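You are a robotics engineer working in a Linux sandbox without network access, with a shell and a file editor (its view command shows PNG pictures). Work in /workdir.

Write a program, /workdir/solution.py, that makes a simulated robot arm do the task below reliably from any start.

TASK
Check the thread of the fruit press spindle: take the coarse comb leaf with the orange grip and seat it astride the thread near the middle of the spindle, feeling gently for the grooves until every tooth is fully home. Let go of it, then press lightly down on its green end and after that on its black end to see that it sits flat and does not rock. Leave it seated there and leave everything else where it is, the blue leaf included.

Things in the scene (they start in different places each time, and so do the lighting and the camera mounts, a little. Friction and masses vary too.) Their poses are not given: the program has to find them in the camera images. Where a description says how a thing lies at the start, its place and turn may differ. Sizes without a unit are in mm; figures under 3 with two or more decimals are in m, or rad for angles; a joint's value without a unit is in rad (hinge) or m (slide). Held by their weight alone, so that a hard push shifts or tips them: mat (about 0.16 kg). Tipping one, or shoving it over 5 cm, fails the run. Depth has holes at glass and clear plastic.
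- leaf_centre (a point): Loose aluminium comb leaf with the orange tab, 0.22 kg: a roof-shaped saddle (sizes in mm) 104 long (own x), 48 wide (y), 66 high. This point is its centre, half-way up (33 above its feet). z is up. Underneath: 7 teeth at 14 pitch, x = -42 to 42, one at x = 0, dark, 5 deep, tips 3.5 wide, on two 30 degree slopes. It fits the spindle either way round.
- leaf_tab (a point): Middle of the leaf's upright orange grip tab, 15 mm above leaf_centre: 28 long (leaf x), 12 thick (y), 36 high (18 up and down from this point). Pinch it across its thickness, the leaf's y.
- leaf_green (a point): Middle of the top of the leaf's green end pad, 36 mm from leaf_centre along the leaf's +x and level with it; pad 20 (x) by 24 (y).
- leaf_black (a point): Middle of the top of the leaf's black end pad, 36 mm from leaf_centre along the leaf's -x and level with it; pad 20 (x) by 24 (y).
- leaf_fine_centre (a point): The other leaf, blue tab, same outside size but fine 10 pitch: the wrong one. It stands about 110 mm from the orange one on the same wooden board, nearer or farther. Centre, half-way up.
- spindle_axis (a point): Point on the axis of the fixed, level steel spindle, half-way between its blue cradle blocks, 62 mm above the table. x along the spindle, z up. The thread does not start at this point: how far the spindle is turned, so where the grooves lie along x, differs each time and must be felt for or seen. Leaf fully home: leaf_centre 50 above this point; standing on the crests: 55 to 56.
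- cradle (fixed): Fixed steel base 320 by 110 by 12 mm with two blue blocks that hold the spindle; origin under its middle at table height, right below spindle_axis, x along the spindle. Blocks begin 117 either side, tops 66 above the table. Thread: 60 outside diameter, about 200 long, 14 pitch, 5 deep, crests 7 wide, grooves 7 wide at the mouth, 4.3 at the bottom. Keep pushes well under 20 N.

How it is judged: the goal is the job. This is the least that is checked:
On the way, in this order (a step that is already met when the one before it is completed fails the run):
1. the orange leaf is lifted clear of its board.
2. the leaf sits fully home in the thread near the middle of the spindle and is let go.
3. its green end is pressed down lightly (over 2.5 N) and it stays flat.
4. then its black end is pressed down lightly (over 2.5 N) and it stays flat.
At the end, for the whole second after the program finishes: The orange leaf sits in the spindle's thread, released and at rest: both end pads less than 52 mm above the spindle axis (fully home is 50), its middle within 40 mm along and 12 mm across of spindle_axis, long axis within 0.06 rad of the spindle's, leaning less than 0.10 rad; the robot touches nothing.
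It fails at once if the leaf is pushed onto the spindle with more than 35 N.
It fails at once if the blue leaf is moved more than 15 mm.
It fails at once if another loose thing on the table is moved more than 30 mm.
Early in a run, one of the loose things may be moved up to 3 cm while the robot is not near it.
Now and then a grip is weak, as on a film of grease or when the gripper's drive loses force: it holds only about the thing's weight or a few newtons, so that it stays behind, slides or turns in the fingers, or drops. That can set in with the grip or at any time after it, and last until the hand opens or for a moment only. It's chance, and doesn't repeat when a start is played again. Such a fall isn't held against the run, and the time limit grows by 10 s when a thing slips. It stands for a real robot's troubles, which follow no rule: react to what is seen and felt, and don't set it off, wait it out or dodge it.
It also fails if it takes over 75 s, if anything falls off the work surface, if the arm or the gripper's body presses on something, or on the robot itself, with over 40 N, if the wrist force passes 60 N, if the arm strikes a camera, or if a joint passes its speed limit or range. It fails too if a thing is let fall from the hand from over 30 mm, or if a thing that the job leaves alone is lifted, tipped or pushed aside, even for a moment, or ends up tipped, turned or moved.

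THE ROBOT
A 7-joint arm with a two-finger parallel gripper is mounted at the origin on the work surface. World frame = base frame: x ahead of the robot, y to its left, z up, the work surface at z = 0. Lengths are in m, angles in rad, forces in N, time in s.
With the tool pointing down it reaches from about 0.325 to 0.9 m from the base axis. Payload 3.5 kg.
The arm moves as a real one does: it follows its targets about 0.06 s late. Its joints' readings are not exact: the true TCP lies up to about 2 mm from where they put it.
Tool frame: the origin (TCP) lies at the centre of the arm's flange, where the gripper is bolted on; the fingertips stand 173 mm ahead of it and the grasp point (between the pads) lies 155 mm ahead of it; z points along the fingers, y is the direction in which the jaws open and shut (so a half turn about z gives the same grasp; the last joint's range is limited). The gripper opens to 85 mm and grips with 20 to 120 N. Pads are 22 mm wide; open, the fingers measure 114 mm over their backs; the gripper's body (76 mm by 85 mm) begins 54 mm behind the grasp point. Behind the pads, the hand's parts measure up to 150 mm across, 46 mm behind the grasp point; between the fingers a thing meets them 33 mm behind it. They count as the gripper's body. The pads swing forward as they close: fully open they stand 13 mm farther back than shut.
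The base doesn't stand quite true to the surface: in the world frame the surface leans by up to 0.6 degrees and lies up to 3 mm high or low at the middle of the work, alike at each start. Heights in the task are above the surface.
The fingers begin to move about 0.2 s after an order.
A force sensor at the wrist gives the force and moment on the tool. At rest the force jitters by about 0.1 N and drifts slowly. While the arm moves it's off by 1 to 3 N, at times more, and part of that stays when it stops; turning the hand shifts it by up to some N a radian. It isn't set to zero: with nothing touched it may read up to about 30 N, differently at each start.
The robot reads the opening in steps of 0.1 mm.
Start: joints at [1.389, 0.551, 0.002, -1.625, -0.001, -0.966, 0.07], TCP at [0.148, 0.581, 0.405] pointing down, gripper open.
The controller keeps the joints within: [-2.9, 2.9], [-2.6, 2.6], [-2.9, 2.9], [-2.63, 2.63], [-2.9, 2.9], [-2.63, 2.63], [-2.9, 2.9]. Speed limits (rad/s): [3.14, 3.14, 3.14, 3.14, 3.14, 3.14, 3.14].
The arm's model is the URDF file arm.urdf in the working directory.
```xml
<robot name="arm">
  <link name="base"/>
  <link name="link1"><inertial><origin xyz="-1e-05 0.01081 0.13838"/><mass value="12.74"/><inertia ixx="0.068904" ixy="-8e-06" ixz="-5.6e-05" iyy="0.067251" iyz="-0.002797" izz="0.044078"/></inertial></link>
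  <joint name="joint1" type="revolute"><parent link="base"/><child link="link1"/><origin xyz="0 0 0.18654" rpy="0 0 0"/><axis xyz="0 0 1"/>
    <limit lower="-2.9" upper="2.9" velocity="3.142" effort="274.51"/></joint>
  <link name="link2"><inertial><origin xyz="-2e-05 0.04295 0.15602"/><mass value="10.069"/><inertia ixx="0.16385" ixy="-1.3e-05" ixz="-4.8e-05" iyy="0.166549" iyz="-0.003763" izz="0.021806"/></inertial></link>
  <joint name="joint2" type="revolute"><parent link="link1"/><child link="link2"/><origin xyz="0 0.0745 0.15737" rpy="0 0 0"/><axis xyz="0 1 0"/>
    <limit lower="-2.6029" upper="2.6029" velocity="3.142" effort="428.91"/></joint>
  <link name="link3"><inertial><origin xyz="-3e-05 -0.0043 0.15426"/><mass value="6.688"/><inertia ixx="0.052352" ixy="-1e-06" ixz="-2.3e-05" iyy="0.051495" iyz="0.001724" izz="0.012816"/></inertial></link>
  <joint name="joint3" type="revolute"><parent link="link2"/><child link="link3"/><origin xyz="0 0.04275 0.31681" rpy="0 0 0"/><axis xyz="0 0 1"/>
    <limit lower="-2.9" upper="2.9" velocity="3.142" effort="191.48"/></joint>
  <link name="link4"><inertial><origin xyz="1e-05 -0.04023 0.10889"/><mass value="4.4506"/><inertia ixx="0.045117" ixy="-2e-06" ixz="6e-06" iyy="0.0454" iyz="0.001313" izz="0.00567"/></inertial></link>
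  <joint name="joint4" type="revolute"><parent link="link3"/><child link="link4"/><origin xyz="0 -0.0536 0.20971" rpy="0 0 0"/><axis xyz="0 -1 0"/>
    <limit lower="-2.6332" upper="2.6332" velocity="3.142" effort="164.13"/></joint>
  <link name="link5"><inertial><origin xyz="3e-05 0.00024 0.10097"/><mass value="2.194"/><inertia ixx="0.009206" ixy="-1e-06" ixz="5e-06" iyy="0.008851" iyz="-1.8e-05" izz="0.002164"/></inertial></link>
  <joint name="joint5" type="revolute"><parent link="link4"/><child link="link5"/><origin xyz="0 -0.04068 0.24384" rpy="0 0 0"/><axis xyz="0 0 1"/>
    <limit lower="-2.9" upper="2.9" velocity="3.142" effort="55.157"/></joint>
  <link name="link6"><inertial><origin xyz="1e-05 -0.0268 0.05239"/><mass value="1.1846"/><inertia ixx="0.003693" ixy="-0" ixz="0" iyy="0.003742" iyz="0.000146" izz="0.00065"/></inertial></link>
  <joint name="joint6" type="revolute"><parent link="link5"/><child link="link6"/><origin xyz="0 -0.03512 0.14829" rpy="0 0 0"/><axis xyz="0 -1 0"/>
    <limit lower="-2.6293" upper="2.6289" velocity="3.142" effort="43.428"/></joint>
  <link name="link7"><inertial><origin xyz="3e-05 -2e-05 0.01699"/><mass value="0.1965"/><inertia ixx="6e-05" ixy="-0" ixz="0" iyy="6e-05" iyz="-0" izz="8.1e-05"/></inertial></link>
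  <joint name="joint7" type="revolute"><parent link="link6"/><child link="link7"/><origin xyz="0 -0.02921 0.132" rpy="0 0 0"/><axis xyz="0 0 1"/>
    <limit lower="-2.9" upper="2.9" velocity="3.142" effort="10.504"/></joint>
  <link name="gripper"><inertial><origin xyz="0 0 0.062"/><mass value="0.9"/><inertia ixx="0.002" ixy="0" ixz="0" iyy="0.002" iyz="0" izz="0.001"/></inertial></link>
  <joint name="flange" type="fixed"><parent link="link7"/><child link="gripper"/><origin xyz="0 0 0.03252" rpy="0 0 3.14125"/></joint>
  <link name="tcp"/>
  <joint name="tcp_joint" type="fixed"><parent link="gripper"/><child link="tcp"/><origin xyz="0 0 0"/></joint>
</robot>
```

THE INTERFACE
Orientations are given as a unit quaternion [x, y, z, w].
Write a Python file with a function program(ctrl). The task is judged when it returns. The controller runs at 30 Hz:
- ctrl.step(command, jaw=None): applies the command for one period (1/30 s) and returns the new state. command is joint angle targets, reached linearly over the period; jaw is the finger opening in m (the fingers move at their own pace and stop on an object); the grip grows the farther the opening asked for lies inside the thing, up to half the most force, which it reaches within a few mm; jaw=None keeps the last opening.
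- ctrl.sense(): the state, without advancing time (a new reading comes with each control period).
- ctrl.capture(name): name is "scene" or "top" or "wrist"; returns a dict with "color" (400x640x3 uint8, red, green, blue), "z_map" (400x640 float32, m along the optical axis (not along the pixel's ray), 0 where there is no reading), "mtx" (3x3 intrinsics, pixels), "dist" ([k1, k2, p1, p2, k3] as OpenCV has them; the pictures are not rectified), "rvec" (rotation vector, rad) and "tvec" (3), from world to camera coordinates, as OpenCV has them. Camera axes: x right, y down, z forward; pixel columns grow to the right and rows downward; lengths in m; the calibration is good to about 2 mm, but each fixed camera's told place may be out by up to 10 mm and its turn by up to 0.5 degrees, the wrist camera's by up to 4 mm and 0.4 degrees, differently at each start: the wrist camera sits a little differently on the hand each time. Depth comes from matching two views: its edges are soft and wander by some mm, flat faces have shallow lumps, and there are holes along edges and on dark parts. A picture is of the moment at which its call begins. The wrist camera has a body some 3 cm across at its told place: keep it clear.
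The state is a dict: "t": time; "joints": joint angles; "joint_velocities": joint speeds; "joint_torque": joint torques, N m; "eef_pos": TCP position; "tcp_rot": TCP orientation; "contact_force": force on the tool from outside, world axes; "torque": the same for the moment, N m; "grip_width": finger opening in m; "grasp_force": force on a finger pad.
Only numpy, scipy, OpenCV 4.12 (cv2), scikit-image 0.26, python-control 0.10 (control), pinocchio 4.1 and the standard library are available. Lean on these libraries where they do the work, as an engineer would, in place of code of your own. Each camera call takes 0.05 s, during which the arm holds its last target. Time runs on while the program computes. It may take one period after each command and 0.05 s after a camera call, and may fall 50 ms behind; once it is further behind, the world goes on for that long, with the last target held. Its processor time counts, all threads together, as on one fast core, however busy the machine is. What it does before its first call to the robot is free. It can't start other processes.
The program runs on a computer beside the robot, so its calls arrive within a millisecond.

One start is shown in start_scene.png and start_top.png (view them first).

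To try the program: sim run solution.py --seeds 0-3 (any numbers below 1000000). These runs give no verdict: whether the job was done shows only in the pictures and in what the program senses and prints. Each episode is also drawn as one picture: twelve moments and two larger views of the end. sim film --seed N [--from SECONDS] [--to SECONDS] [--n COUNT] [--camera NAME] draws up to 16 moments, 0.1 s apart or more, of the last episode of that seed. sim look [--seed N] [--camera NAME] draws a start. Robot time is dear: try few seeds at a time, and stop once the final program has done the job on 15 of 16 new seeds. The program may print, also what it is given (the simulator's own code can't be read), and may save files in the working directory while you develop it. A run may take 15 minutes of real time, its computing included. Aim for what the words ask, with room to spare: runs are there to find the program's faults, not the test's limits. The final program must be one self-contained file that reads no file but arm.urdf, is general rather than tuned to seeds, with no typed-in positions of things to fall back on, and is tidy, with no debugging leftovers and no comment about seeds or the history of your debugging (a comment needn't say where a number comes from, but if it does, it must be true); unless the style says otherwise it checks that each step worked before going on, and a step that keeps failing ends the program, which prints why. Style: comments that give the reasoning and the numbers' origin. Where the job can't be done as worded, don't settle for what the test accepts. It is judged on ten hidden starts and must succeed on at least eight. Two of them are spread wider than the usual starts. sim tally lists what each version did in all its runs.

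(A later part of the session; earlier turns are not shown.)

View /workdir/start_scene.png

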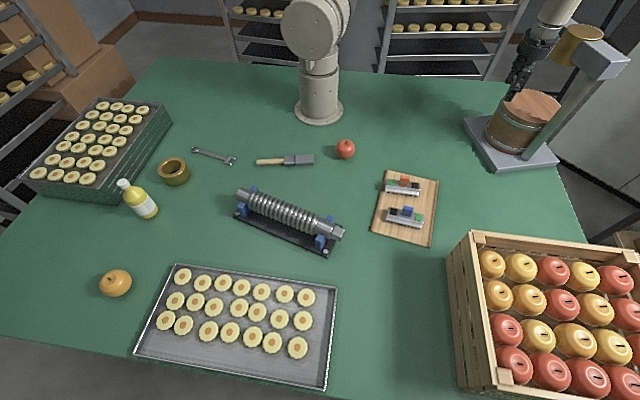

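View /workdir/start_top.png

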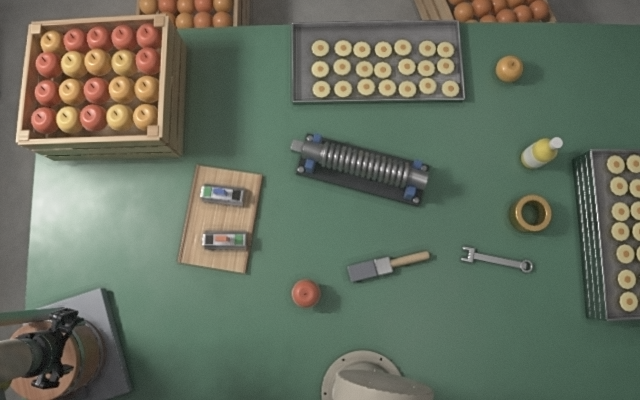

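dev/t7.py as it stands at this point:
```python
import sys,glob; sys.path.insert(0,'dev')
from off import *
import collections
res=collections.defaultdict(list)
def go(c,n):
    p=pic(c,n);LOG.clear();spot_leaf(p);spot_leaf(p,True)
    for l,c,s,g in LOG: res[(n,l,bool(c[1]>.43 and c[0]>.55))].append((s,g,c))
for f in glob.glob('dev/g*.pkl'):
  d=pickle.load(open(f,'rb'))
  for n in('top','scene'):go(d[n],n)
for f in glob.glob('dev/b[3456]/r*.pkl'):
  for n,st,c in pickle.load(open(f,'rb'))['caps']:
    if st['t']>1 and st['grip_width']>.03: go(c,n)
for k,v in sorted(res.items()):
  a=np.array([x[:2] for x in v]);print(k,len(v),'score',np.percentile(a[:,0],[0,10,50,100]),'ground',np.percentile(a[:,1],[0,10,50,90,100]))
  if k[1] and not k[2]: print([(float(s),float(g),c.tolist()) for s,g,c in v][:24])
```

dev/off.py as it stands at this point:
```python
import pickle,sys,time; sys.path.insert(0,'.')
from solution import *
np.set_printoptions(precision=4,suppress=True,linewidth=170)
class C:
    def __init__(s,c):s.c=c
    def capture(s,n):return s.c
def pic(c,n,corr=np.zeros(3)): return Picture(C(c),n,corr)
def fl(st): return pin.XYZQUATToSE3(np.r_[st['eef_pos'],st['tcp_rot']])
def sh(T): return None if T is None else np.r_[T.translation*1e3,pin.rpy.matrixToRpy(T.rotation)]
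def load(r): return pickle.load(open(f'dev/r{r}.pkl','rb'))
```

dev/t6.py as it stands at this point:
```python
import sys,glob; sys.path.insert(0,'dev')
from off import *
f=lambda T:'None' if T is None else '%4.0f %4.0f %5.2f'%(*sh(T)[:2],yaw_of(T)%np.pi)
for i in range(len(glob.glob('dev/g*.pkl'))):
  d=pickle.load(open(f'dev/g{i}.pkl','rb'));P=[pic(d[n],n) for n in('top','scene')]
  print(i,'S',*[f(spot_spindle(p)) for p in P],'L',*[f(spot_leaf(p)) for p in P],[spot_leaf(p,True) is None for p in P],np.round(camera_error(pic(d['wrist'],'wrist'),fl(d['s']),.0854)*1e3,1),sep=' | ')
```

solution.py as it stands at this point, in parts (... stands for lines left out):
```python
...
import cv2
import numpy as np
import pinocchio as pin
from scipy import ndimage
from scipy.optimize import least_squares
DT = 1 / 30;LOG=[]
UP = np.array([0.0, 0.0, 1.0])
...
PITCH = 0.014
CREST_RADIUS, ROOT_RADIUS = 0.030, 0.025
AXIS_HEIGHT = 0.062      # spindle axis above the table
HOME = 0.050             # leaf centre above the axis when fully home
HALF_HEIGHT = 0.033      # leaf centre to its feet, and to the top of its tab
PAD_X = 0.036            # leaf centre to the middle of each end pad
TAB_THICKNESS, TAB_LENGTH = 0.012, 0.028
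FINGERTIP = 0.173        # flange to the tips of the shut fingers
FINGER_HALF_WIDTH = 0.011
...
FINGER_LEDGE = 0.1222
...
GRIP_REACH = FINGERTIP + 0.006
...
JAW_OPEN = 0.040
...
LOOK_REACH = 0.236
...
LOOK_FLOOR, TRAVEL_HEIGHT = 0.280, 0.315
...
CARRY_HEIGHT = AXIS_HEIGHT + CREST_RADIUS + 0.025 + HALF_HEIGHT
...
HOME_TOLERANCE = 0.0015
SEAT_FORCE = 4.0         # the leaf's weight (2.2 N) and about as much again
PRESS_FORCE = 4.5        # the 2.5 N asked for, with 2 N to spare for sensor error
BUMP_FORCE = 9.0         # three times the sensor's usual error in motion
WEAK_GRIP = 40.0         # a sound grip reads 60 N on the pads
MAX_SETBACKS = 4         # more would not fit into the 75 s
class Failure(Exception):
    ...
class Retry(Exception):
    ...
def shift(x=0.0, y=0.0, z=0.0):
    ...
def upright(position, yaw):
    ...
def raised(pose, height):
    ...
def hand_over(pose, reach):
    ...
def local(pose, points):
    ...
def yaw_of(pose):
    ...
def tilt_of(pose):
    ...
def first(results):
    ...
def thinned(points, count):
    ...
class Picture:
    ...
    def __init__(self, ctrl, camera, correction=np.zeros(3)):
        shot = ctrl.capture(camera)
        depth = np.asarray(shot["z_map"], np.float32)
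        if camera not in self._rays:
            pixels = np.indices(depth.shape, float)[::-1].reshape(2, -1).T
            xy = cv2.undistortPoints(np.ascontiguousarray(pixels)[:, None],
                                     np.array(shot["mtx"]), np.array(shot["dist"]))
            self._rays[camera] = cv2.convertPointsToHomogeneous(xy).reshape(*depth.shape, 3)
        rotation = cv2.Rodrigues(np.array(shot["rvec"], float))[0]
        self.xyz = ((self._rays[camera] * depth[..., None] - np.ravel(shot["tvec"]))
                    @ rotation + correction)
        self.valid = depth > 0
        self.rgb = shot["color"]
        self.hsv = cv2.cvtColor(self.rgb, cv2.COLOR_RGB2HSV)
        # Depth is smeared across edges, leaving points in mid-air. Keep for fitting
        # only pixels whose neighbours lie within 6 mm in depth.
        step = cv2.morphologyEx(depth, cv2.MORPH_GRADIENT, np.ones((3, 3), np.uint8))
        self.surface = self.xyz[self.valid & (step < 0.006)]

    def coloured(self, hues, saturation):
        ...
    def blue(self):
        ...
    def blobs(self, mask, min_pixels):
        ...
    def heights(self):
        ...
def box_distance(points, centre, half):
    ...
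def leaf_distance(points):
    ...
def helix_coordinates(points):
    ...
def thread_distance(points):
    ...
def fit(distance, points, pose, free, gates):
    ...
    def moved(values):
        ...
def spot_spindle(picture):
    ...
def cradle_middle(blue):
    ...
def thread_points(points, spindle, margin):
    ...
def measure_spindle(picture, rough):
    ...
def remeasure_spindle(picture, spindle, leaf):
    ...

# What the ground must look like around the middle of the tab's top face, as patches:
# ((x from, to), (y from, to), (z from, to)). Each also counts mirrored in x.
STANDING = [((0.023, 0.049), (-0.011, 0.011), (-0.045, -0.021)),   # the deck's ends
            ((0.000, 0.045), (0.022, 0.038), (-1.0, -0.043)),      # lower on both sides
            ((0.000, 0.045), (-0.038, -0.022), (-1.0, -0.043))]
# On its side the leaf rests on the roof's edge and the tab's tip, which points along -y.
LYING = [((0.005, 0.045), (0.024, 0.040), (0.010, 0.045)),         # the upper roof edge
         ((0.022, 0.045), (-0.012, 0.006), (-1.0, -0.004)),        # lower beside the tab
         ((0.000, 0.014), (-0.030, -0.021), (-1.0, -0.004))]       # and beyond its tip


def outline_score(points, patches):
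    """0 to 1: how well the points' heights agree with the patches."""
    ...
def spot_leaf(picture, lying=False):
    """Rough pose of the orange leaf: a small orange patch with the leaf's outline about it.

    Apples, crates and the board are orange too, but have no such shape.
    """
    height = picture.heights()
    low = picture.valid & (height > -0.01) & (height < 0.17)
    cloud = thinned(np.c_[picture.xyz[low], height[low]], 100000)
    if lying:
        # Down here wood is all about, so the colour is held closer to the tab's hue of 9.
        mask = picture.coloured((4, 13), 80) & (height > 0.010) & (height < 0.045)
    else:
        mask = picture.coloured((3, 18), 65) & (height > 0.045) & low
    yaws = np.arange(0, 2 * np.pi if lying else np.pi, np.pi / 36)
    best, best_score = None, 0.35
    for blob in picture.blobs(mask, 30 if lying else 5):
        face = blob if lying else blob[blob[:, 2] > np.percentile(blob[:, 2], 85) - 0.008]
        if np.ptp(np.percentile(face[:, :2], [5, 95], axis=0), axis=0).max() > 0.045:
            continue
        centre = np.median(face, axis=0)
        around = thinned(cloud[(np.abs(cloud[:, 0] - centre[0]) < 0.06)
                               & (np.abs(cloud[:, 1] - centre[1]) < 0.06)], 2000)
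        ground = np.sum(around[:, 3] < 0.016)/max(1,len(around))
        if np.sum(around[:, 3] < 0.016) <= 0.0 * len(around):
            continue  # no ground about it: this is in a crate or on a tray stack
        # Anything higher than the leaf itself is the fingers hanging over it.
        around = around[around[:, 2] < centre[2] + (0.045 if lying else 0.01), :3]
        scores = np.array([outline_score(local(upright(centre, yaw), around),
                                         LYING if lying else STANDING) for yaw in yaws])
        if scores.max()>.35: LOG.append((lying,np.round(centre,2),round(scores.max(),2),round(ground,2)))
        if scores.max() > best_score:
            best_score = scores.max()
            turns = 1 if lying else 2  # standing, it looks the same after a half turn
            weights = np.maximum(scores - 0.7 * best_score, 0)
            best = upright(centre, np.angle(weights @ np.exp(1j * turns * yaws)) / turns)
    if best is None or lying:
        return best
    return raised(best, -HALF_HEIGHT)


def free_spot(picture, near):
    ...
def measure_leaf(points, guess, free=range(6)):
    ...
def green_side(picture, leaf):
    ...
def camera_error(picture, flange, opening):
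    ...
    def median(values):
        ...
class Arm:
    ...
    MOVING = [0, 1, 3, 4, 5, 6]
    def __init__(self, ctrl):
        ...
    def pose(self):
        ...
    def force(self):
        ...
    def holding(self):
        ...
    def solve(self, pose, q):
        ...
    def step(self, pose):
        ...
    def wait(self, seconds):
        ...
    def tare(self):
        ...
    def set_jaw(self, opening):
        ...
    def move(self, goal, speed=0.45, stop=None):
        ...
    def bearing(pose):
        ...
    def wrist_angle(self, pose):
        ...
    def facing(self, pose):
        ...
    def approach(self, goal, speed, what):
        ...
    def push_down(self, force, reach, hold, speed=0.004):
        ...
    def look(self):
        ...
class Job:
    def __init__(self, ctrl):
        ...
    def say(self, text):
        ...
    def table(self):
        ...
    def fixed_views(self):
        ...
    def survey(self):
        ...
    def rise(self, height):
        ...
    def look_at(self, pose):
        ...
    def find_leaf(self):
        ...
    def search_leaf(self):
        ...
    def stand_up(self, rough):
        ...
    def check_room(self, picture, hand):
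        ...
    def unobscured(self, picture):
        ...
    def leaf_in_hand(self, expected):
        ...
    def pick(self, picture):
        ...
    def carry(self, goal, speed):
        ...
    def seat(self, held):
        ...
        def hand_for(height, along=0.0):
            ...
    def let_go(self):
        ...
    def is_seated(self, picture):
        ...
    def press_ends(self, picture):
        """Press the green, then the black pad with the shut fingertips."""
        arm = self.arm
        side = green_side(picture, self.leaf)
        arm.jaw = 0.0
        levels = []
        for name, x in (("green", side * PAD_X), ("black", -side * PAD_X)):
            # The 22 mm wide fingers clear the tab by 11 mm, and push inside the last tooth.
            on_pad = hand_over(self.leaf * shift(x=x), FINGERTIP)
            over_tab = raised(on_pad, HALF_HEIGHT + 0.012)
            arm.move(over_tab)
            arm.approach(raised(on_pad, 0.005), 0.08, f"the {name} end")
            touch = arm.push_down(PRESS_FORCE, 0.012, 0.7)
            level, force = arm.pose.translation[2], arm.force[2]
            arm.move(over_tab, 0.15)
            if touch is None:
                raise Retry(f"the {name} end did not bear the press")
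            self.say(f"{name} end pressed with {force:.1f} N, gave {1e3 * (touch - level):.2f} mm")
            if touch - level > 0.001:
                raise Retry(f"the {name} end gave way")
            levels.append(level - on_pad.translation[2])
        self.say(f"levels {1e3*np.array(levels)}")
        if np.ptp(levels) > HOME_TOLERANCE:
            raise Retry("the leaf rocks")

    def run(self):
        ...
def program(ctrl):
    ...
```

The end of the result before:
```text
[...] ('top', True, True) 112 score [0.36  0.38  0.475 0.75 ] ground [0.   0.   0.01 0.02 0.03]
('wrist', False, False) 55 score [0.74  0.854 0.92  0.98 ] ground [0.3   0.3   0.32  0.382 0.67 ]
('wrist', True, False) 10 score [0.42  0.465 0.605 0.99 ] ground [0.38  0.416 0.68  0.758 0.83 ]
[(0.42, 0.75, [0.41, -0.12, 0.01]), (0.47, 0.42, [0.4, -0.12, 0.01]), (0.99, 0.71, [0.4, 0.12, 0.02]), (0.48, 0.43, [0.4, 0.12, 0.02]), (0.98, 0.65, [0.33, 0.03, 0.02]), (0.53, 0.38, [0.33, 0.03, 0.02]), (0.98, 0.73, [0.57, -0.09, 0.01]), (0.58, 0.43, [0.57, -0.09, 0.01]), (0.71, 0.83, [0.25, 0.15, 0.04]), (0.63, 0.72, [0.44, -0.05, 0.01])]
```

```bash
cd /workdir; python3 - <<'E'
exec(open('dev/ed.py').read())
rep("""        # Depth is smeared across edges, leaving points in mid-air. Keep for fitting
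        # only pixels whose neighbours lie within 6 mm in depth.
""","""        # Depth is smeared across edges, leaving points in mid-air. Trust only pixels
        # whose neighbours lie within 6 mm in depth, or within 2 % when far off.
""")
rep("""        self.surface = self.xyz[self.valid & (step < 0.006)]
""","""        self.smooth = self.valid & (step < np.maximum(0.006, 0.02 * depth))
        self.surface = self.xyz[self.smooth]
""")
between("    low = picture.valid","    yaws = np.arange",'''    low = (height > -0.01) & (height < 0.17)
    cloud = thinned(np.dstack([picture.xyz, height])[picture.smooth & low], 100000)
    if lying:
        # Down here wood is all about, so the colour is held closer to the tab's hue of 9.
        mask = picture.coloured((4, 13), 80) & (height > 0.010) & low
    else:
        mask = picture.coloured((3, 18), 65) & (height > 0.045) & low
''')
between("        ground = np.sum","        scores = np.array",'''        # Anything higher than the leaf itself is the fingers hanging over it.
        around = around[around[:, 2] < centre[2] + (0.045 if lying else 0.01)]
        ground = np.sum(around[:, 3] < 0.016)/max(1,len(around))
        around=around[:,:3]
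''')
save()
E
python3 dev/t7.py
```

```text
('scene', False, False) 38 score [0.56  0.715 0.865 0.97 ] ground [0.51  0.597 0.64  0.756 0.78 ]
('scene', True, False) 8 score [0.6   0.684 0.83  0.93 ] ground [0.62  0.655 0.76  0.816 0.83 ]
[(0.83, 0.67, [0.4, 0.12, 0.01]), (0.79, 0.71, [0.33, 0.04, 0.01]), (0.83, 0.83, [0.58, -0.08, 0.01]), (0.6, 0.62, [0.69, -0.23, 0.02]), (0.72, 0.81, [0.44, -0.06, 0.02]), (0.83, 0.81, [0.44, -0.06, 0.02]), (0.92, 0.77, [0.38, 0.19, 0.01]), (0.93, 0.75, [0.38, 0.19, 0.01])]
('scene', True, True) 12 score [0.4   0.531 0.705 0.85 ] ground [0.   0.   0.01 0.01 0.03]
('top', False, False) 40 score [0.69  0.868 0.955 0.98 ] ground [0.65  0.679 0.695 0.712 0.74 ]
('top', False, True) 1 score [0.73 0.73 0.73 0.73] ground [0.59 0.59 0.59 0.59 0.59]
('top', True, False) 6 score [0.45  0.555 0.845 0.97 ] ground [0.64  0.64  0.72  0.795 0.8  ]
[(0.92, 0.8, [0.57, -0.08, 0.02]), (0.45, 0.64, [0.69, -0.23, 0.01]), (0.9, 0.64, [0.43, -0.05, 0.02]), (0.97, 0.78, [0.43, -0.05, 0.01]), (0.79, 0.66, [0.39, 0.2, 0.02]), (0.66, 0.79, [0.39, 0.2, 0.02])]
('wrist', False, False) 55 score [0.87 0.96 0.99 0.99] ground [0.33  0.34  0.36  0.656 0.74 ]
('wrist', True, False) 9 score [0.38  0.412 0.56  0.98 ] ground [0.67  0.678 0.75  0.794 0.81 ]
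[(0.38, 0.81, [0.41, -0.12, 0.01]), (0.46, 0.74, [0.4, -0.12, 0.01]), (0.98, 0.74, [0.4, 0.12, 0.02]), (0.52, 0.75, [0.4, 0.12, 0.02]), (0.98, 0.67, [0.33, 0.03, 0.02]), (0.42, 0.68, [0.33, 0.03, 0.02]), (0.98, 0.75, [0.57, -0.09, 0.01]), (0.56, 0.76, [0.57, -0.09, 0.01]), (0.74, 0.79, [0.44, -0.05, 0.01])]
```

```bash
cd /workdir; cat > dev/t8.py <<'E'
import sys,glob; sys.path.insert(0,'dev')
from off import *
import matplotlib; matplotlib.use('Agg'); import matplotlib.pyplot as plt
f,ax=plt.subplots(2,3,figsize=(18,12));ax=ax.ravel();j=0
def show(p,T):
    global j
    if j>5:return
    q=local(T,p.surface)*1e3;q=q[(np.abs(q[:,:2]).max(1)<75)&(q[:,2]<60)];plt.colorbar(ax[j].scatter(q[:,0],q[:,1],c=q[:,2],s=10 if len(q)>9000 else 40,cmap='turbo'));j+=1
H=[]
for fn in glob.glob('dev/g*.pkl'):
  p=pic(pickle.load(open(fn,'rb'))['top'],'top');LOG.clear();T=spot_leaf(p)
  m=(np.linalg.norm(p.xyz-T.act(.033*UP),axis=2)<.008);H.append(np.median(p.hsv[m],0))
  for l,c,s,g in list(LOG):
    if c[1]>.43: print(fn,LOG,sh(T));show(p,upright(c,0));print(np.median(p.hsv[np.linalg.norm(p.xyz-c,axis=2)<.012],0))
print(np.percentile(H,[0,5,50,95,100],axis=0))
for fn in glob.glob('dev/b5/r*.pkl'):
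  for n,st,c in pickle.load(open(fn,'rb'))['caps']:
    if n=='wrist' and st['grip_width']>.03:
      p=pic(c,n);LOG.clear();T=spot_leaf(p,True)
      if T is not None and LOG[0][2]<.6:
        show(p,T);q=local(T,p.surface);q=q[q[:,2]<.045];print(LOG,[outline_score(q,[x]) for x in LYING])
plt.tight_layout();plt.savefig('dev/o.png',dpi=80)
E
python3 dev/t8.py
```

View /workdir/dev/o.png

```text
dev/g20.pkl [(False, array([0.64, 0.59, 0.05]), np.float64(0.73), np.float64(0.59)), (False, array([0.5 , 0.3 , 0.07]), np.float64(0.82), np.float64(0.68))] [497.307  295.1331  35.0705   0.       0.      -0.4155]
[ 15.  89. 158.]
[[  7.     89.5   156.   ]
 [  8.     95.9   192.1  ]
 [  9.    107.5   210.   ]
 [ 10.05  118.2   226.675]
 [ 12.    124.5   231.   ]]
[(True, array([ 0.41, -0.12,  0.01]), np.float64(0.38), np.float64(0.81))] [np.float64(0.3727766743700116), np.float64(1.0), np.float64(1.0)]
[(True, array([ 0.4 , -0.12,  0.01]), np.float64(0.46), np.float64(0.74))] [np.float64(0.4993528477281685), np.float64(1.0), np.float64(1.0)]
[(True, array([0.4 , 0.12, 0.02]), np.float64(0.52), np.float64(0.75))] [np.float64(0.5090441656936574), np.float64(1.0), np.float64(1.0)]
[(True, array([0.33, 0.03, 0.02]), np.float64(0.42), np.float64(0.68))] [np.float64(0.5400703549968345), np.float64(0.9939540507859734), np.float64(0.8375796178343949)]
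[(True, array([ 0.57, -0.09,  0.01]), np.float64(0.56), np.float64(0.76))] [np.float64(0.5740457107229874), np.float64(1.0), np.float64(1.0)]
```

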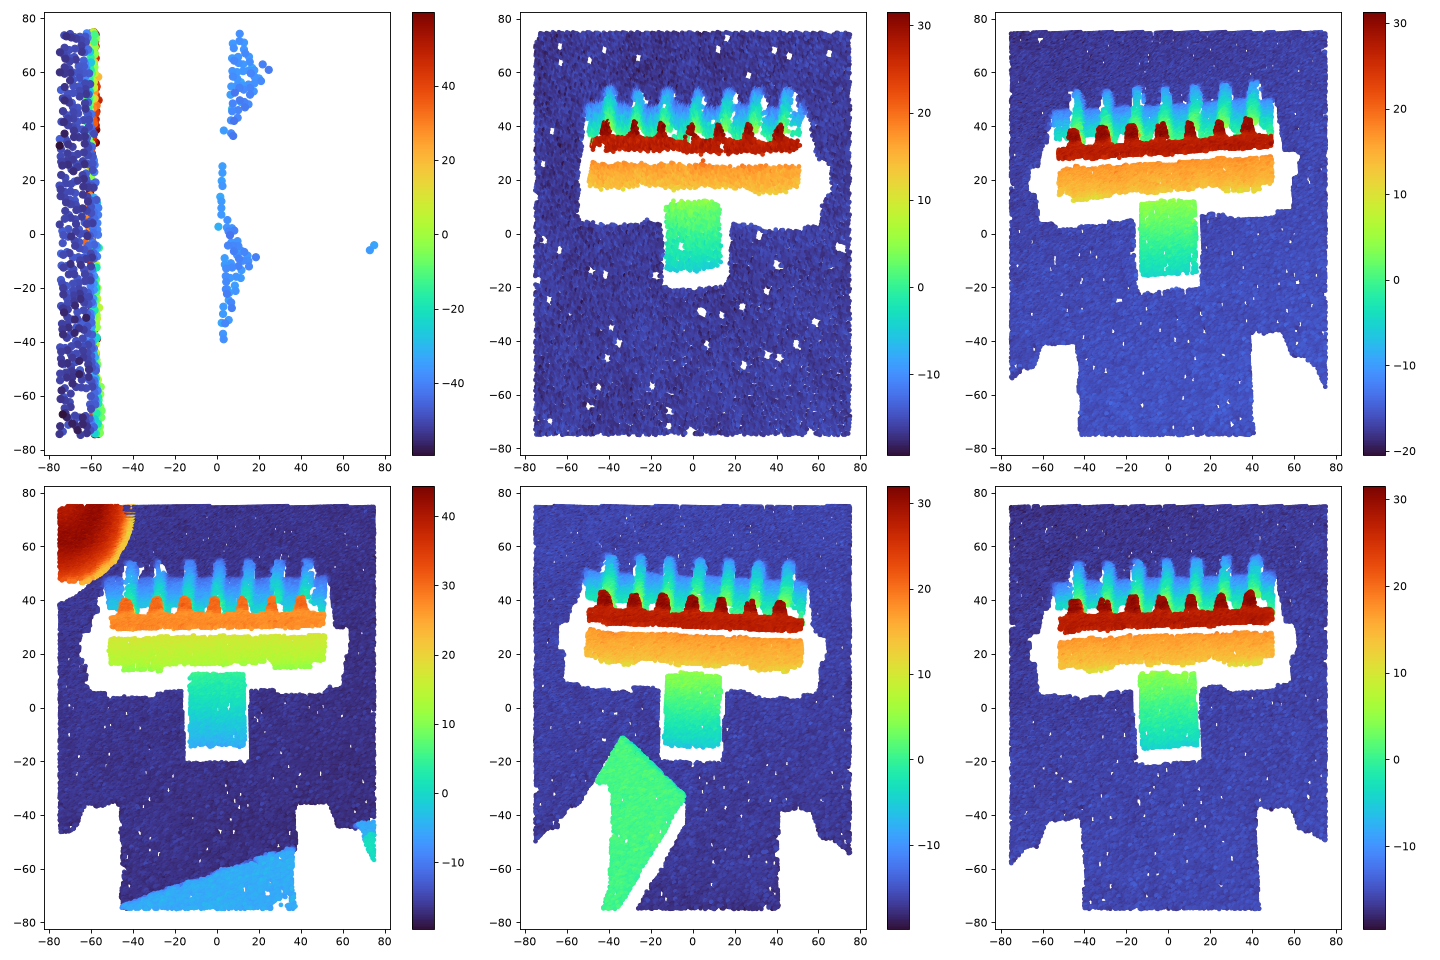

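```bash
cd /workdir; python3 - <<'E'
exec(open('dev/ed.py').read())
rep("LYING = [((0.005, 0.045), (0.024, 0.040), (0.010, 0.045)),         # the upper roof edge","LYING = [((0.005, 0.045), (0.016, 0.033), (0.008, 0.045)),         # deck and roof edge")
rep("        self.valid = depth > 0\n","        self.depth = depth\n        self.valid = depth > 0\n")
rep("""    low = (height > -0.01) & (height < 0.17)
""","""    # Whatever is within 16.5 cm of the camera is the hand itself.
    low = (height > -0.01) & (height < 0.17) & (picture.depth > 0.165)
""")
between("        # Anything higher than the leaf itself","        scores = np.array",'''        ground = np.sum(around[:, 3] < 0.016)/max(1,len(around))
        around=around[:,:3]
''')
save()
E
python3 dev/t7.py
python3 - <<'E'
exec(open('/workdir/dev/ed.py').read())
between("        ground = np.sum(","        scores = np.array",'''        if np.sum(around[:, 3] < 0.016) <= 0.2 * len(around):
            continue  # hardly any table or board about it: it is part of a crate
''')
rep("yaw), around),","yaw), around[:, :3]),")
between("        if scores.max()>.35","        if scores.max() > best","")
rep(";LOG=[]","")
rep("""        self.say(f"levels {1e3*np.array(levels)}")\n""","")
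save()
E
cat solution.py
```

```text
('scene', False, False) 38 score [0.56  0.715 0.865 0.97 ] ground [0.51  0.597 0.64  0.756 0.78 ]
('scene', True, False) 8 score [0.39  0.691 0.91  0.96 ] ground [0.62  0.655 0.76  0.816 0.83 ]
[(0.91, 0.67, [0.4, 0.12, 0.01]), (0.93, 0.71, [0.33, 0.04, 0.01]), (0.96, 0.83, [0.58, -0.08, 0.01]), (0.39, 0.62, [0.69, -0.23, 0.02]), (0.91, 0.81, [0.44, -0.06, 0.02]), (0.96, 0.81, [0.44, -0.06, 0.02]), (0.82, 0.77, [0.38, 0.19, 0.01]), (0.82, 0.75, [0.38, 0.19, 0.01])]
('scene', True, True) 12 score [0.43  0.469 0.635 0.89 ] ground [0.   0.   0.01 0.01 0.01]
('top', False, False) 40 score [0.69  0.868 0.955 0.98 ] ground [0.65  0.679 0.695 0.712 0.74 ]
('top', True, False) 6 score [0.46  0.67  0.925 0.98 ] ground [0.64  0.64  0.72  0.795 0.8  ]
[(0.97, 0.8, [0.57, -0.08, 0.02]), (0.46, 0.64, [0.69, -0.23, 0.01]), (0.88, 0.64, [0.43, -0.05, 0.02]), (0.88, 0.78, [0.43, -0.05, 0.01]), (0.98, 0.66, [0.39, 0.2, 0.02]), (0.97, 0.79, [0.39, 0.2, 0.02])]
('wrist', False, False) 55 score [0.78 0.97 0.99 0.99] ground [0.33  0.34  0.36  0.656 0.74 ]
('wrist', True, False) 9 score [0.73  0.802 0.93  0.98 ] ground [0.67  0.67  0.75  0.794 0.81 ]
[(0.94, 0.81, [0.41, -0.12, 0.01]), (0.93, 0.74, [0.4, -0.12, 0.01]), (0.82, 0.74, [0.4, 0.12, 0.02]), (0.93, 0.75, [0.4, 0.12, 0.02]), (0.95, 0.67, [0.33, 0.03, 0.02]), (0.73, 0.67, [0.33, 0.03, 0.02]), (0.91, 0.75, [0.57, -0.09, 0.01]), (0.97, 0.76, [0.57, -0.09, 0.01]), (0.98, 0.79, [0.44, -0.05, 0.01])]
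"""Seat the orange comb leaf in the spindle's thread and check that it does not rock.

The fixed cameras give rough places. The wrist camera's depth picture is then
fitted with shape models of the leaf and of the thread. Both are measured by the
same camera in the same picture, so errors of its mount and of the joint readings
cancel. The last millimetres are felt with the wrist force sensor.

Lengths are in m, angles in rad, forces in N, times in s. Poses are pin.SE3.
"""
import cv2
import numpy as np
import pinocchio as pin
from scipy import ndimage
from scipy.optimize import least_squares

DT = 1 / 30
UP = np.array([0.0, 0.0, 1.0])

# Sizes from the task description.
PITCH = 0.014
CREST_RADIUS, ROOT_RADIUS = 0.030, 0.025
AXIS_HEIGHT = 0.062      # spindle axis above the table
HOME = 0.050             # leaf centre above the axis when fully home
HALF_HEIGHT = 0.033      # leaf centre to its feet, and to the top of its tab
PAD_X = 0.036            # leaf centre to the middle of each end pad
TAB_THICKNESS, TAB_LENGTH = 0.012, 0.028
FINGERTIP = 0.173        # flange to the tips of the shut fingers
FINGER_HALF_WIDTH = 0.011
# Flange to the back ledge of the fully open pads: measured in wrist pictures,
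# against the height at which the fingertips touched the leaf.
FINGER_LEDGE = 0.1222

# The fingertips stop 6 mm above the end pads' level: 27 mm of the tab is held.
GRIP_REACH = FINGERTIP + 0.006
# 14 mm of room each side of the tab, yet narrow enough to miss the blue leaf.
JAW_OPEN = 0.040
# Flange above the leaf centre for a look: the fingertips clear the tab by 3 cm.
LOOK_REACH = 0.236
# Least flange heights above the table: near the leaf the fingertips stay 15 mm above
# the spindle's top, and on the way to it 5 cm.
LOOK_FLOOR, TRAVEL_HEIGHT = 0.280, 0.315
# The leaf's feet are carried 25 mm above the thread's top, so that it still
# clears the spindle if it slides most of the way out of the fingers.
CARRY_HEIGHT = AXIS_HEIGHT + CREST_RADIUS + 0.025 + HALF_HEIGHT
# Home and on-the-crests differ by 5 mm; up to this much above home counts as home.
HOME_TOLERANCE = 0.0015
SEAT_FORCE = 4.0         # the leaf's weight (2.2 N) and about as much again
PRESS_FORCE = 4.5        # the 2.5 N asked for, with 2 N to spare for sensor error
BUMP_FORCE = 9.0         # three times the sensor's usual error in motion
WEAK_GRIP = 40.0         # a sound grip reads 60 N on the pads
MAX_SETBACKS = 4         # more would not fit into the 75 s


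class Failure(Exception):
    """The job cannot go on."""


class Retry(Exception):
    """A step did not work; let go, look again and repeat."""


def shift(x=0.0, y=0.0, z=0.0):
    return pin.SE3(np.eye(3), np.array([x, y, z], float))


def upright(position, yaw):
    return pin.SE3(pin.rpy.rpyToMatrix(0.0, 0.0, yaw), np.array(position, float))


def raised(pose, height):
    return shift(z=height) * pose


def hand_over(pose, reach):
    """Flange pose `reach` above a frame, fingers down its z and jaws across its y."""
    return pose * pin.SE3(np.diag([1.0, -1.0, -1.0]), reach * UP)


def local(pose, points):
    return (points - pose.translation) @ pose.rotation


def yaw_of(pose):
    return np.arctan2(pose.rotation[1, 0], pose.rotation[0, 0])


def tilt_of(pose):
    return np.arccos(min(1.0, pose.rotation[2, 2]))


def first(results):
    return next((result for result in results if result is not None), None)


def thinned(points, count):
    return points[::max(1, len(points) // count)]


# --------------------------------------------------------------------------- vision

class Picture:
    """One capture as a coloured point cloud in the world frame."""

    _rays = {}

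    def __init__(self, ctrl, camera, correction=np.zeros(3)):
        shot = ctrl.capture(camera)
        depth = np.asarray(shot["z_map"], np.float32)
        if camera not in self._rays:
            pixels = np.indices(depth.shape, float)[::-1].reshape(2, -1).T
            xy = cv2.undistortPoints(np.ascontiguousarray(pixels)[:, None],
                                     np.array(shot["mtx"]), np.array(shot["dist"]))
            self._rays[camera] = cv2.convertPointsToHomogeneous(xy).reshape(*depth.shape, 3)
        rotation = cv2.Rodrigues(np.array(shot["rvec"], float))[0]
        self.xyz = ((self._rays[camera] * depth[..., None] - np.ravel(shot["tvec"]))
                    @ rotation + correction)
        self.depth = depth
        self.valid = depth > 0
        self.rgb = shot["color"]
        self.hsv = cv2.cvtColor(self.rgb, cv2.COLOR_RGB2HSV)
        # Depth is smeared across edges, leaving points in mid-air. Trust only pixels
        # whose neighbours lie within 6 mm in depth, or within 2 % when far off.
        step = cv2.morphologyEx(depth, cv2.MORPH_GRADIENT, np.ones((3, 3), np.uint8))
        self.smooth = self.valid & (step < np.maximum(0.006, 0.02 * depth))
        self.surface = self.xyz[self.smooth]

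    def coloured(self, hues, saturation):
        mask = cv2.inRange(self.hsv, (hues[0], saturation, 40), (hues[1], 255, 255))
        return self.valid & (mask > 0)

    def blue(self):
        return self.coloured((100, 125), 60)

    def blobs(self, mask, min_pixels):
        labels, _ = ndimage.label(mask)
        for index, window in enumerate(ndimage.find_objects(labels), 1):
            points = self.xyz[window][labels[window] == index]
            if len(points) >= min_pixels:
                yield points

    def heights(self):
        """Height of each pixel above the table, fitted as a plane to absorb camera tilt."""
        points = thinned(self.xyz[self.valid], 8000)
        plane = np.zeros(3)
        for band in (0.03, 0.01, 0.005):
            design = np.c_[points[:, :2], np.ones(len(points))]
            near = np.abs(points[:, 2] - design @ plane) < band
            plane = np.linalg.lstsq(design[near], points[near, 2], rcond=None)[0]
        return self.xyz[..., 2] - self.xyz[..., :2] @ plane[:2] - plane[2]


def box_distance(points, centre, half):
    d = np.abs(points - centre) - half
    return np.linalg.norm(np.maximum(d, 0), axis=1) + np.minimum(d.max(axis=1), 0)


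def leaf_distance(points):
    """Signed distance to the leaf's upper side, in its own frame.

    Tab, pads and outline are from the task; the deck (28 wide, 3 below the pads)
    and the roof's shoulders were measured in wrist depth pictures.
    """
    p = np.c_[np.abs(points[:, :2]), points[:, 2]]
    tab = box_distance(p, (0, 0, 0.015), (0.014, 0.006, 0.018))
    pad = box_distance(p, (PAD_X, 0, -0.003), (0.010, 0.012, 0.003))
    deck = box_distance(p, (0, 0, -0.013), (0.052, 0.014, 0.010))
    slope = 0.5 * (p[:, 1] - 0.020) + 0.866 * (p[:, 2] + 0.0185)
    roof = np.maximum(box_distance(p, (0, 0, -0.019), (0.052, 0.024, 0.006)), slope)
    return np.minimum.reduce([tab, pad, deck, roof])


def helix_coordinates(points):
    """Radius, and place along the axis once the right-hand helix is unwound to the top."""
    turn = np.arctan2(points[:, 1], points[:, 2]) / (2 * np.pi)
    return np.hypot(points[:, 1], points[:, 2]), points[:, 0] + PITCH * turn


def thread_distance(points):
    """Signed distance to the thread, in a frame on its axis with a groove on top at x = 0."""
    radius, along = helix_coordinates(points)
    off_groove = np.abs((along + PITCH / 2) % PITCH - PITCH / 2)
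    # The groove widens from 4.3 to 7 mm over 5 mm: flanks of slope 0.27 (15 degrees).
    flank = 0.965 * (0.00215 + 0.27 * (radius - ROOT_RADIUS) - off_groove)
    return np.minimum(radius - ROOT_RADIUS, np.maximum(radius - CREST_RADIUS, flank))


def fit(distance, points, pose, free, gates):
    """Move `pose` until the points lie on the shape; returns it and those points.

    `free` picks from the frame's (x, y, z, roll, pitch, yaw). Each gate is one
    round that uses only the points within that distance of the shape.
    """
    def moved(values):
        step = np.zeros(6)
        step[list(free)] = values
        return pin.SE3(pin.exp3(step[3:] / 0.04), step[:3])  # turns as arcs at 4 cm

    for gate in gates:
        near = local(pose, points)
        near = thinned(near[np.abs(distance(near)) < gate], 1500)
        if len(near) < 100:
            return pose, near[:0]
        result = least_squares(lambda v: 1e3 * distance(local(moved(v / 1e3), near)),
                               np.zeros(len(free)), loss="soft_l1", f_scale=1e3 * gate / 5,
                               xtol=1e-3, ftol=1e-4, max_nfev=15)
        pose = pose * moved(result.x / 1e3)
    near = local(pose, points)
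    return pose, near[np.abs(distance(near)) < 0.0012]


def spot_spindle(picture):
    """Rough spindle pose: a long narrow ridge of the right height with blue at both ends."""
    height = picture.heights()
    ridge = picture.valid & (height > 0.070) & (height < 0.105) & (picture.hsv[..., 1] < 80)
    ridge = ndimage.binary_closing(ridge, iterations=2) & picture.valid & (height > 0.05)
    blue = picture.xyz[picture.blue() & (height > 0.04) & (height < 0.08)]
    for points in picture.blobs(ridge, 300):
        centre = np.median(points, axis=0)
        direction = np.linalg.eigh(np.cov(points[:, :2].T))[1][:, 1]
        pose = upright([*centre[:2], AXIS_HEIGHT], np.arctan2(direction[1], direction[0]))
        low, high = np.percentile(local(pose, points), [3, 97], axis=0)
        if 0.18 < high[0] - low[0] < 0.36 and high[1] - low[1] < 0.09:
            middle = cradle_middle(local(pose, blue))
            if middle is not None:
                return pose * shift(x=middle)
    return None


def cradle_middle(blue):
    """x half-way between the cradle blocks, from blue points in a spindle frame."""
    x = blue[(np.abs(blue[:, 1]) < 0.06) & (np.abs(blue[:, 0]) < 0.19), 0]
    ends = [x[x > 0.07], x[x < -0.07]]
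    if min(map(len, ends)) < 4:
        return None
    return np.mean([np.median(end) for end in ends])


def thread_points(points, spindle, margin):
    """The points on the upper side of the thread, short of its ends at +-100 mm."""
    p = local(spindle, points)
    return points[(np.abs(p[:, 0]) < 0.088) & (p[:, 2] > 0.008)
                  & (p[:, 1] ** 2 + p[:, 2] ** 2 < (CREST_RADIUS + margin) ** 2)]


def measure_spindle(picture, rough):
    """Frame on the axis under the groove nearest the spindle's middle, or None."""
    # A plain cylinder of the thread's mean visible radius finds the axis.
    pose, _ = fit(lambda p: np.hypot(p[:, 1], p[:, 2]) - 0.028,
                  thread_points(thinned(picture.surface, 60000), rough, 0.03),
                  rough, (1, 2, 5), (0.03, 0.008))
    blue = local(pose, picture.xyz[picture.blue()])
    middle = cradle_middle(blue[np.abs(blue[:, 2] - 0.004) < 0.004])  # the blocks' tops
    if middle is None:
        return None
    pose = pose * shift(x=middle)
    # The phase of the radius' ripple at the pitch says where the grooves lie.
    points = thread_points(picture.surface, pose, 0.004)
    if len(points) < 1000:
        return None
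    radius, along = helix_coordinates(local(pose, points))
    ripple = np.sum((radius.mean() - radius) * np.exp(2j * np.pi * along / PITCH))
    pose = pose * shift(x=np.angle(ripple) * PITCH / (2 * np.pi))
    pose, on_thread = fit(thread_distance, points, pose, (0, 1, 2, 4, 5), (0.004, 0.002))
    return pose if len(on_thread) > 0.6 * len(points) else None


def remeasure_spindle(picture, spindle, leaf):
    """The spindle's place from the thread that shows beside the leaf in this picture."""
    points = thread_points(picture.surface, spindle, 0.004)
    points = points[leaf_distance(local(leaf, points)) > 0.005]
    pose, on_thread = fit(thread_distance, points, spindle, (0, 1, 2), (0.003, 0.002))
    return pose if len(on_thread) > max(300, 0.6 * len(points)) else spindle


# What the ground must look like around the middle of the tab's top face, as patches:
# ((x from, to), (y from, to), (z from, to)). Each also counts mirrored in x.
STANDING = [((0.023, 0.049), (-0.011, 0.011), (-0.045, -0.021)),   # the deck's ends
            ((0.000, 0.045), (0.022, 0.038), (-1.0, -0.043)),      # lower on both sides
            ((0.000, 0.045), (-0.038, -0.022), (-1.0, -0.043))]
# On its side the leaf rests on the roof's edge and the tab's tip, which points along -y.
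LYING = [((0.005, 0.045), (0.016, 0.033), (0.008, 0.045)),         # deck and roof edge
         ((0.022, 0.045), (-0.012, 0.006), (-1.0, -0.004)),        # lower beside the tab
         ((0.000, 0.014), (-0.030, -0.021), (-1.0, -0.004))]       # and beyond its tip


def outline_score(points, patches):
    """0 to 1: how well the points' heights agree with the patches."""
    x, y, z = points.T
    score = 1.0
    for (x0, x1), (y0, y1), (z0, z1) in patches:
        for side in (x, -x):
            seen = z[(side > x0) & (side < x1) & (y > y0) & (y < y1)]
            benefit = 1 if z0 == -1.0 else 0  # low ground may be hidden; the leaf may not
            score *= (np.sum((seen > z0) & (seen < z1)) + benefit) / (len(seen) + 1)
    return score


def spot_leaf(picture, lying=False):
    """Rough pose of the orange leaf: a small orange patch with the leaf's outline about it.

    Apples, crates and the board are orange too, but have no such shape.
    """
    height = picture.heights()
    # Whatever is within 16.5 cm of the camera is the hand itself.
    low = (height > -0.01) & (height < 0.17) & (picture.depth > 0.165)
    cloud = thinned(np.dstack([picture.xyz, height])[picture.smooth & low], 100000)
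    if lying:
        # Down here wood is all about, so the colour is held closer to the tab's hue of 9.
< truncated lines 319-549 >
... climb = -0.001 if f[2] < force else 0.001 if f[2] > force + 4 else 0.0
            held = held + DT if f[2] > force - 0.5 else 0.0
            if held >= hold:
                return touch
            if self.target.translation[2] < floor:
                break
            sideways = 0.0005 * np.sign(f[:2]) * np.clip(np.abs(f[:2]) - 1.0, 0, 6)
            self.step(shift(*(sideways * DT), climb * DT) * self.target)
        return None

    def look(self):
        """A wrist picture, taken once the arm has caught up with its target."""
        self.wait(0.25)
        return Picture(self.ctrl, "wrist", self.pose.rotation @ self.camera_shift)


# --------------------------------------------------------------------------- the job

class Job:
    def __init__(self, ctrl):
        self.ctrl = ctrl
        self.arm = Arm(ctrl)
        self.overview = None  # the top camera's picture of the undisturbed table
        self.spindle = None
        self.leaf = None  # latest estimate of the orange leaf's pose

    def say(self, text):
        print(f"[{self.arm.state['t']:5.1f} s] {text}")

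    @property
    def table(self):
        return self.spindle.translation[2] - AXIS_HEIGHT

    def fixed_views(self):
        return [Picture(self.ctrl, camera) for camera in ("top", "scene")]

    def survey(self):
        """Find both things roughly, then calibrate the wrist camera and measure the thread."""
        arm = self.arm
        views = self.fixed_views()
        self.overview = views[0]
        rough, self.leaf = first(map(spot_spindle, views)), first(map(spot_leaf, views))
        if rough is None:
            raise Failure("the spindle is not to be seen")
        rough = arm.facing(rough)
        # From here the slanted camera sees both cradle blocks.
        for reach in (0.33, 0.37, 0.40):
            arm.move(hand_over(rough * shift(x=0.025), reach), speed=0.6)
            arm.camera_shift = arm.camera_shift + camera_error(
                arm.look(), arm.pose, arm.state["grip_width"])
            self.spindle = measure_spindle(arm.look(), rough)
            if self.spindle is not None:
                self.say(f"thread measured at {np.round(self.spindle.translation, 4)}")
                return
        raise Failure("the thread could not be measured")

    def rise(self, height):
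        """Go straight up until the flange is at least this high."""
        climb = height - self.arm.target.translation[2]
        if climb > 0:
            self.arm.move(raised(self.arm.target, climb))

    def look_at(self, pose):
        """Bring the hand over a frame, keeping above the spindle, and take a picture."""
        arm = self.arm
        goal = hand_over(pose, LOOK_REACH)
        goal = raised(goal, max(0.0, self.table + LOOK_FLOOR - goal.translation[2]))
        if np.linalg.norm((goal.translation - arm.target.translation)[:2]) > 0.06:
            clear = max(goal.translation[2], self.table + TRAVEL_HEIGHT)
            self.rise(clear)
            arm.move(raised(goal, clear - goal.translation[2]))
        else:
            self.rise(goal.translation[2] - 0.005)
        arm.move(goal)
        return arm.look()

    def find_leaf(self):
        """Bring the open hand over the leaf and measure it; returns the picture."""
        arm = self.arm
        arm.jaw = JAW_OPEN
        for _ in range(5):
            if self.leaf is None:
                self.search_leaf()
            guess = arm.facing(upright(self.leaf.translation, yaw_of(self.leaf)))
            picture = self.look_at(guess)
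            seen = arm.facing(first([spot_leaf(picture), guess]))
            if abs(guess.actInv(seen).translation[1]) > 0.015:
                self.leaf = seen  # it has been moved, and a finger hides part of it
                continue
            self.leaf = measure_leaf(self.unobscured(picture), seen)
            if self.leaf is not None:
                return picture
        raise Failure("the orange leaf could not be measured")

    def search_leaf(self):
        """Find a lost leaf, and stand it up if it lies on its side."""
        arm = self.arm
        self.rise(0.42)
        for _ in range(2):
            views = [arm.look(), *self.fixed_views()]
            self.leaf = first(map(spot_leaf, views))
            if self.leaf is not None:
                return
            tab = first(spot_leaf(view, lying=True) for view in views)
            if tab is not None:
                return self.stand_up(tab)
            # The arm itself may hide it: swing round to the right of the spindle.
            turn = arm.bearing(self.spindle) - 0.5 - arm.bearing(arm.target)
            arm.move(upright((0, 0, 0), turn) * arm.target)
        raise Failure("the orange leaf is not to be seen standing or lying free")

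    def stand_up(self, rough):
        """Hang a toppled leaf by the tip of its tab, so that it swings upright."""
        arm = self.arm
        self.say("the leaf lies on its side")
        arm.jaw = TAB_LENGTH + 0.020
        picture = self.look_at(arm.facing(rough * upright((0, 0, 0), np.pi / 2)))
        tab = spot_leaf(picture, lying=True)
        if tab is None:
            raise Retry("the toppled leaf is not to be seen from close by")
        # The pads take the tab's outer 12 mm, their tips 3 mm above the ground.
        pinch = hand_over(arm.facing(tab * upright((0, -0.014, -0.012), np.pi / 2)), FINGERTIP)
        self.check_room(picture, pinch)
        arm.move(raised(pinch, 0.05))
        arm.approach(pinch, 0.04, "the toppled leaf")
        # The grip was measured to grow by 11 N/mm; this gives about 4.5 N, which
        # bears the leaf's weight but lets it pivot.
        arm.set_jaw(TAB_LENGTH - 0.0002)
        arm.move(raised(pinch, 0.08), 0.08)
        arm.set_jaw(0.0)
        if not arm.holding:
            raise Retry("the toppled leaf slid from the pinch")

        # It hangs up to 70 mm below the fingertips.
        place = np.r_[free_spot(self.overview, pinch.translation)[:2], self.table]
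        over_place = hand_over(upright(place, yaw_of(pinch)), FINGERTIP + 0.075)
        high = CARRY_HEIGHT - HALF_HEIGHT
        self.carry(raised(arm.target, high - 0.01), 0.3)
        self.carry(raised(over_place, high), 0.3)
        self.carry(over_place, 0.3)
        self.let_go()
        self.leaf = upright(place + HALF_HEIGHT * UP, yaw_of(pinch) + np.pi / 2)

    def check_room(self, picture, hand):
        """Stop if anything stands where the open hand is about to go."""
        own = local(self.arm.pose, picture.surface)[:, 2] < FINGERTIP + 0.002
        x, y, z = local(hand, picture.surface[~own]).T
        inner = self.arm.state["grip_width"] / 2
        # As seen in wrist pictures: fingers 12 mm thick, links flaring behind the pads.
        outer = inner + 0.012 + np.clip(1.2 * (0.135 - z), 0, 0.035)
        if np.sum((np.abs(x) < 0.013) & (np.abs(y) > inner) & (np.abs(y) < outer)
                  & (z < FINGERTIP - 0.005)) > 30:
            raise Failure("there is no room for the fingers beside the leaf")

    def unobscured(self, picture):
        """The picture's surface points without those on the fingers."""
        p = local(self.arm.pose, picture.surface)
        fingers = ((np.abs(p[:, 0]) < 0.022) & (p[:, 2] < FINGERTIP + 0.002)
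                   & (np.abs(p[:, 1]) > self.arm.state["grip_width"] / 2 - 0.001))
        return picture.surface[~fingers]

    def leaf_in_hand(self, expected):
        """Measure the held leaf; returns its pose in the tool frame and the picture."""
        arm = self.arm
        picture = arm.look()
        if arm.holding:
            points = self.unobscured(picture)
            for slide in (0.0, 0.012, 0.024):  # it may have slid down the fingers
                # The pads fix the leaf's roll and yaw; it can only slide and pitch.
                leaf = measure_leaf(points, arm.pose * shift(z=slide) * expected, (0, 1, 2, 4))
                if leaf is not None:
                    self.leaf = leaf
                    return arm.pose.actInv(leaf), picture
        self.leaf = None
        raise Retry("the leaf is not in the hand")

    def pick(self, picture):
        """Grip the tab and lift the leaf; returns its pose in the tool frame."""
        arm = self.arm
        if tilt_of(self.leaf) > 0.5:
            raise Failure("the leaf leans too far to be picked up")
        grip = hand_over(self.leaf, GRIP_REACH)
        expected = grip.actInv(self.leaf)
        self.check_room(picture, grip)
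        arm.move(grip * shift(z=-0.04))
        arm.approach(grip, 0.06, "the tab")
        arm.set_jaw(0.0)
        if abs(arm.state["grip_width"] - TAB_THICKNESS) > 0.003:
            raise Retry("the fingers did not close on the tab")
        # Check the hold while the leaf is too low to come to harm.
        rest = self.leaf.translation[2]
        arm.move(raised(grip, 0.015), 0.05)
        held, _ = self.leaf_in_hand(expected)
        slip = expected.actInv(held)
        if (np.linalg.norm(slip.translation) > 0.003 or tilt_of(slip) > 0.06
                or arm.state["grasp_force"] < WEAK_GRIP):
            arm.push_down(3.0, self.leaf.translation[2] - rest, DT, speed=0.007)
            arm.set_jaw(JAW_OPEN)
            raise Retry("the grip was too weak to lift the leaf safely")
        self.say("leaf lifted")
        return held

    def carry(self, goal, speed):
        arm = self.arm
        if not arm.move(goal, speed, stop=lambda: not arm.holding):
            self.leaf = None
            raise Retry("the leaf fell from the fingers")

    def seat(self, held):
        """Carry the leaf over the groove and feel it home."""
        arm = self.arm

        def hand_for(height, along=0.0):
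            return self.spindle * shift(x=along, z=HOME + height) * held.inverse()

        hover = CARRY_HEIGHT - AXIS_HEIGHT - HOME
        if np.linalg.norm((self.leaf.translation - self.spindle.translation)[:2]) < 0.03:
            hover = 0.025  # a second try, already astride the spindle
        climb = hand_for(hover).translation[2] - arm.target.translation[2]
        self.carry(raised(arm.target, max(climb, 0.0)), 0.2)
        self.carry(hand_for(hover), 0.3)
        # Correct the aim twice; the last time the teeth are 4 mm above the crests.
        for height in (0.014, 0.009):
            held, picture = self.leaf_in_hand(held)
            self.spindle = remeasure_spindle(picture, self.spindle, self.leaf)
            arm.approach(hand_for(height), 0.04, "the thread")

        # A tooth enters within 1.75 mm of a groove's middle, so tries 2.5 mm
        # apart over one pitch cannot miss, should the aim by sight be off.
        for along in (0.0, 0.0025, -0.0025, 0.005, -0.005, 0.0075):
            if along:
                self.carry(hand_for(0.008, self.spindle.actInv(self.leaf).translation[0]), 0.05)
                self.carry(hand_for(0.008, along), 0.05)
            touch = arm.push_down(SEAT_FORCE, 0.012, 0.3)
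            self.leaf = arm.pose * held
            gap = self.spindle.actInv(self.leaf).translation[2] - HOME
            if touch is None or not arm.holding:
                raise Retry("the leaf gave way in the fingers")
            self.say(f"leaf bears {1e3 * gap:+.1f} mm from home")
            if gap < HOME_TOLERANCE:
                arm.set_jaw(JAW_OPEN)
                return
        raise Retry("no groove was felt")

    def let_go(self):
        """If the hand holds the leaf, set it down and only then open."""
        arm = self.arm
        if arm.holding and arm.force[2] < 3.0:
            if arm.push_down(3.0, 0.06, DT, speed=0.007) is None and arm.holding:
                raise Failure("found nothing to set the leaf down on")
        if arm.holding:
            arm.set_jaw(JAW_OPEN)

    def is_seated(self, picture):
        """Judge the free leaf against the thread in the same picture, with margin."""
        leaf = self.leaf
        if np.linalg.norm(self.spindle.actInv(leaf).translation - HOME * UP) > 1.5 * PITCH:
            return False  # the middle groove and its two neighbours count as the middle
        self.spindle = remeasure_spindle(picture, self.spindle, leaf)
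        seat = self.spindle.actInv(leaf)
        ends = [seat.act(np.array([x, 0, 0]))[2] for x in (PAD_X, -PAD_X)]
        skew = abs(seat.rotation[1, 0])
        self.say(f"pads {1e3 * ends[0]:.1f} and {1e3 * ends[1]:.1f} mm above the axis, "
                 f"skew {skew:.3f}, lean {tilt_of(seat):.3f} rad")
        return max(ends) < HOME + HOME_TOLERANCE and skew < 0.04 and tilt_of(seat) < 0.07

    def press_ends(self, picture):
        """Press the green, then the black pad with the shut fingertips."""
        arm = self.arm
        side = green_side(picture, self.leaf)
        arm.jaw = 0.0
        levels = []
        for name, x in (("green", side * PAD_X), ("black", -side * PAD_X)):
            # The 22 mm wide fingers clear the tab by 11 mm, and push inside the last tooth.
            on_pad = hand_over(self.leaf * shift(x=x), FINGERTIP)
            over_tab = raised(on_pad, HALF_HEIGHT + 0.012)
            arm.move(over_tab)
            arm.approach(raised(on_pad, 0.005), 0.08, f"the {name} end")
            touch = arm.push_down(PRESS_FORCE, 0.012, 0.7)
            level, force = arm.pose.translation[2], arm.force[2]
            arm.move(over_tab, 0.15)
            if touch is None:
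                raise Retry(f"the {name} end did not bear the press")
            self.say(f"{name} end pressed with {force:.1f} N, gave {1e3 * (touch - level):.2f} mm")
            if touch - level > 0.001:
                raise Retry(f"the {name} end gave way")
            levels.append(level - on_pad.translation[2])
        if np.ptp(levels) > HOME_TOLERANCE:
            raise Retry("the leaf rocks")

    def run(self):
        """Look at the leaf and do whatever is next, until it is seated and checked."""
        self.survey()
        placed = pressed = False
        setbacks = 0
        while True:
            try:
                picture = self.find_leaf()
                if self.is_seated(picture):
                    if pressed:
                        self.say("done: the leaf sits flat in the thread")
                        return
                    self.press_ends(picture)
                    pressed = True
                elif placed:
                    placed = False
                    raise Retry("the leaf is not fully home")
                else:
                    pressed = False
                    self.seat(self.pick(picture))
                    placed = True
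            except Retry as reason:
                self.say(str(reason))
                self.let_go()
                setbacks += 1
                if setbacks > MAX_SETBACKS:
                    raise Failure(f"too many setbacks, the last: {reason}")


def program(ctrl):
    job = Job(ctrl)
    try:
        job.run()
    except Failure as reason:
        job.say(f"stopped: {reason}")
```

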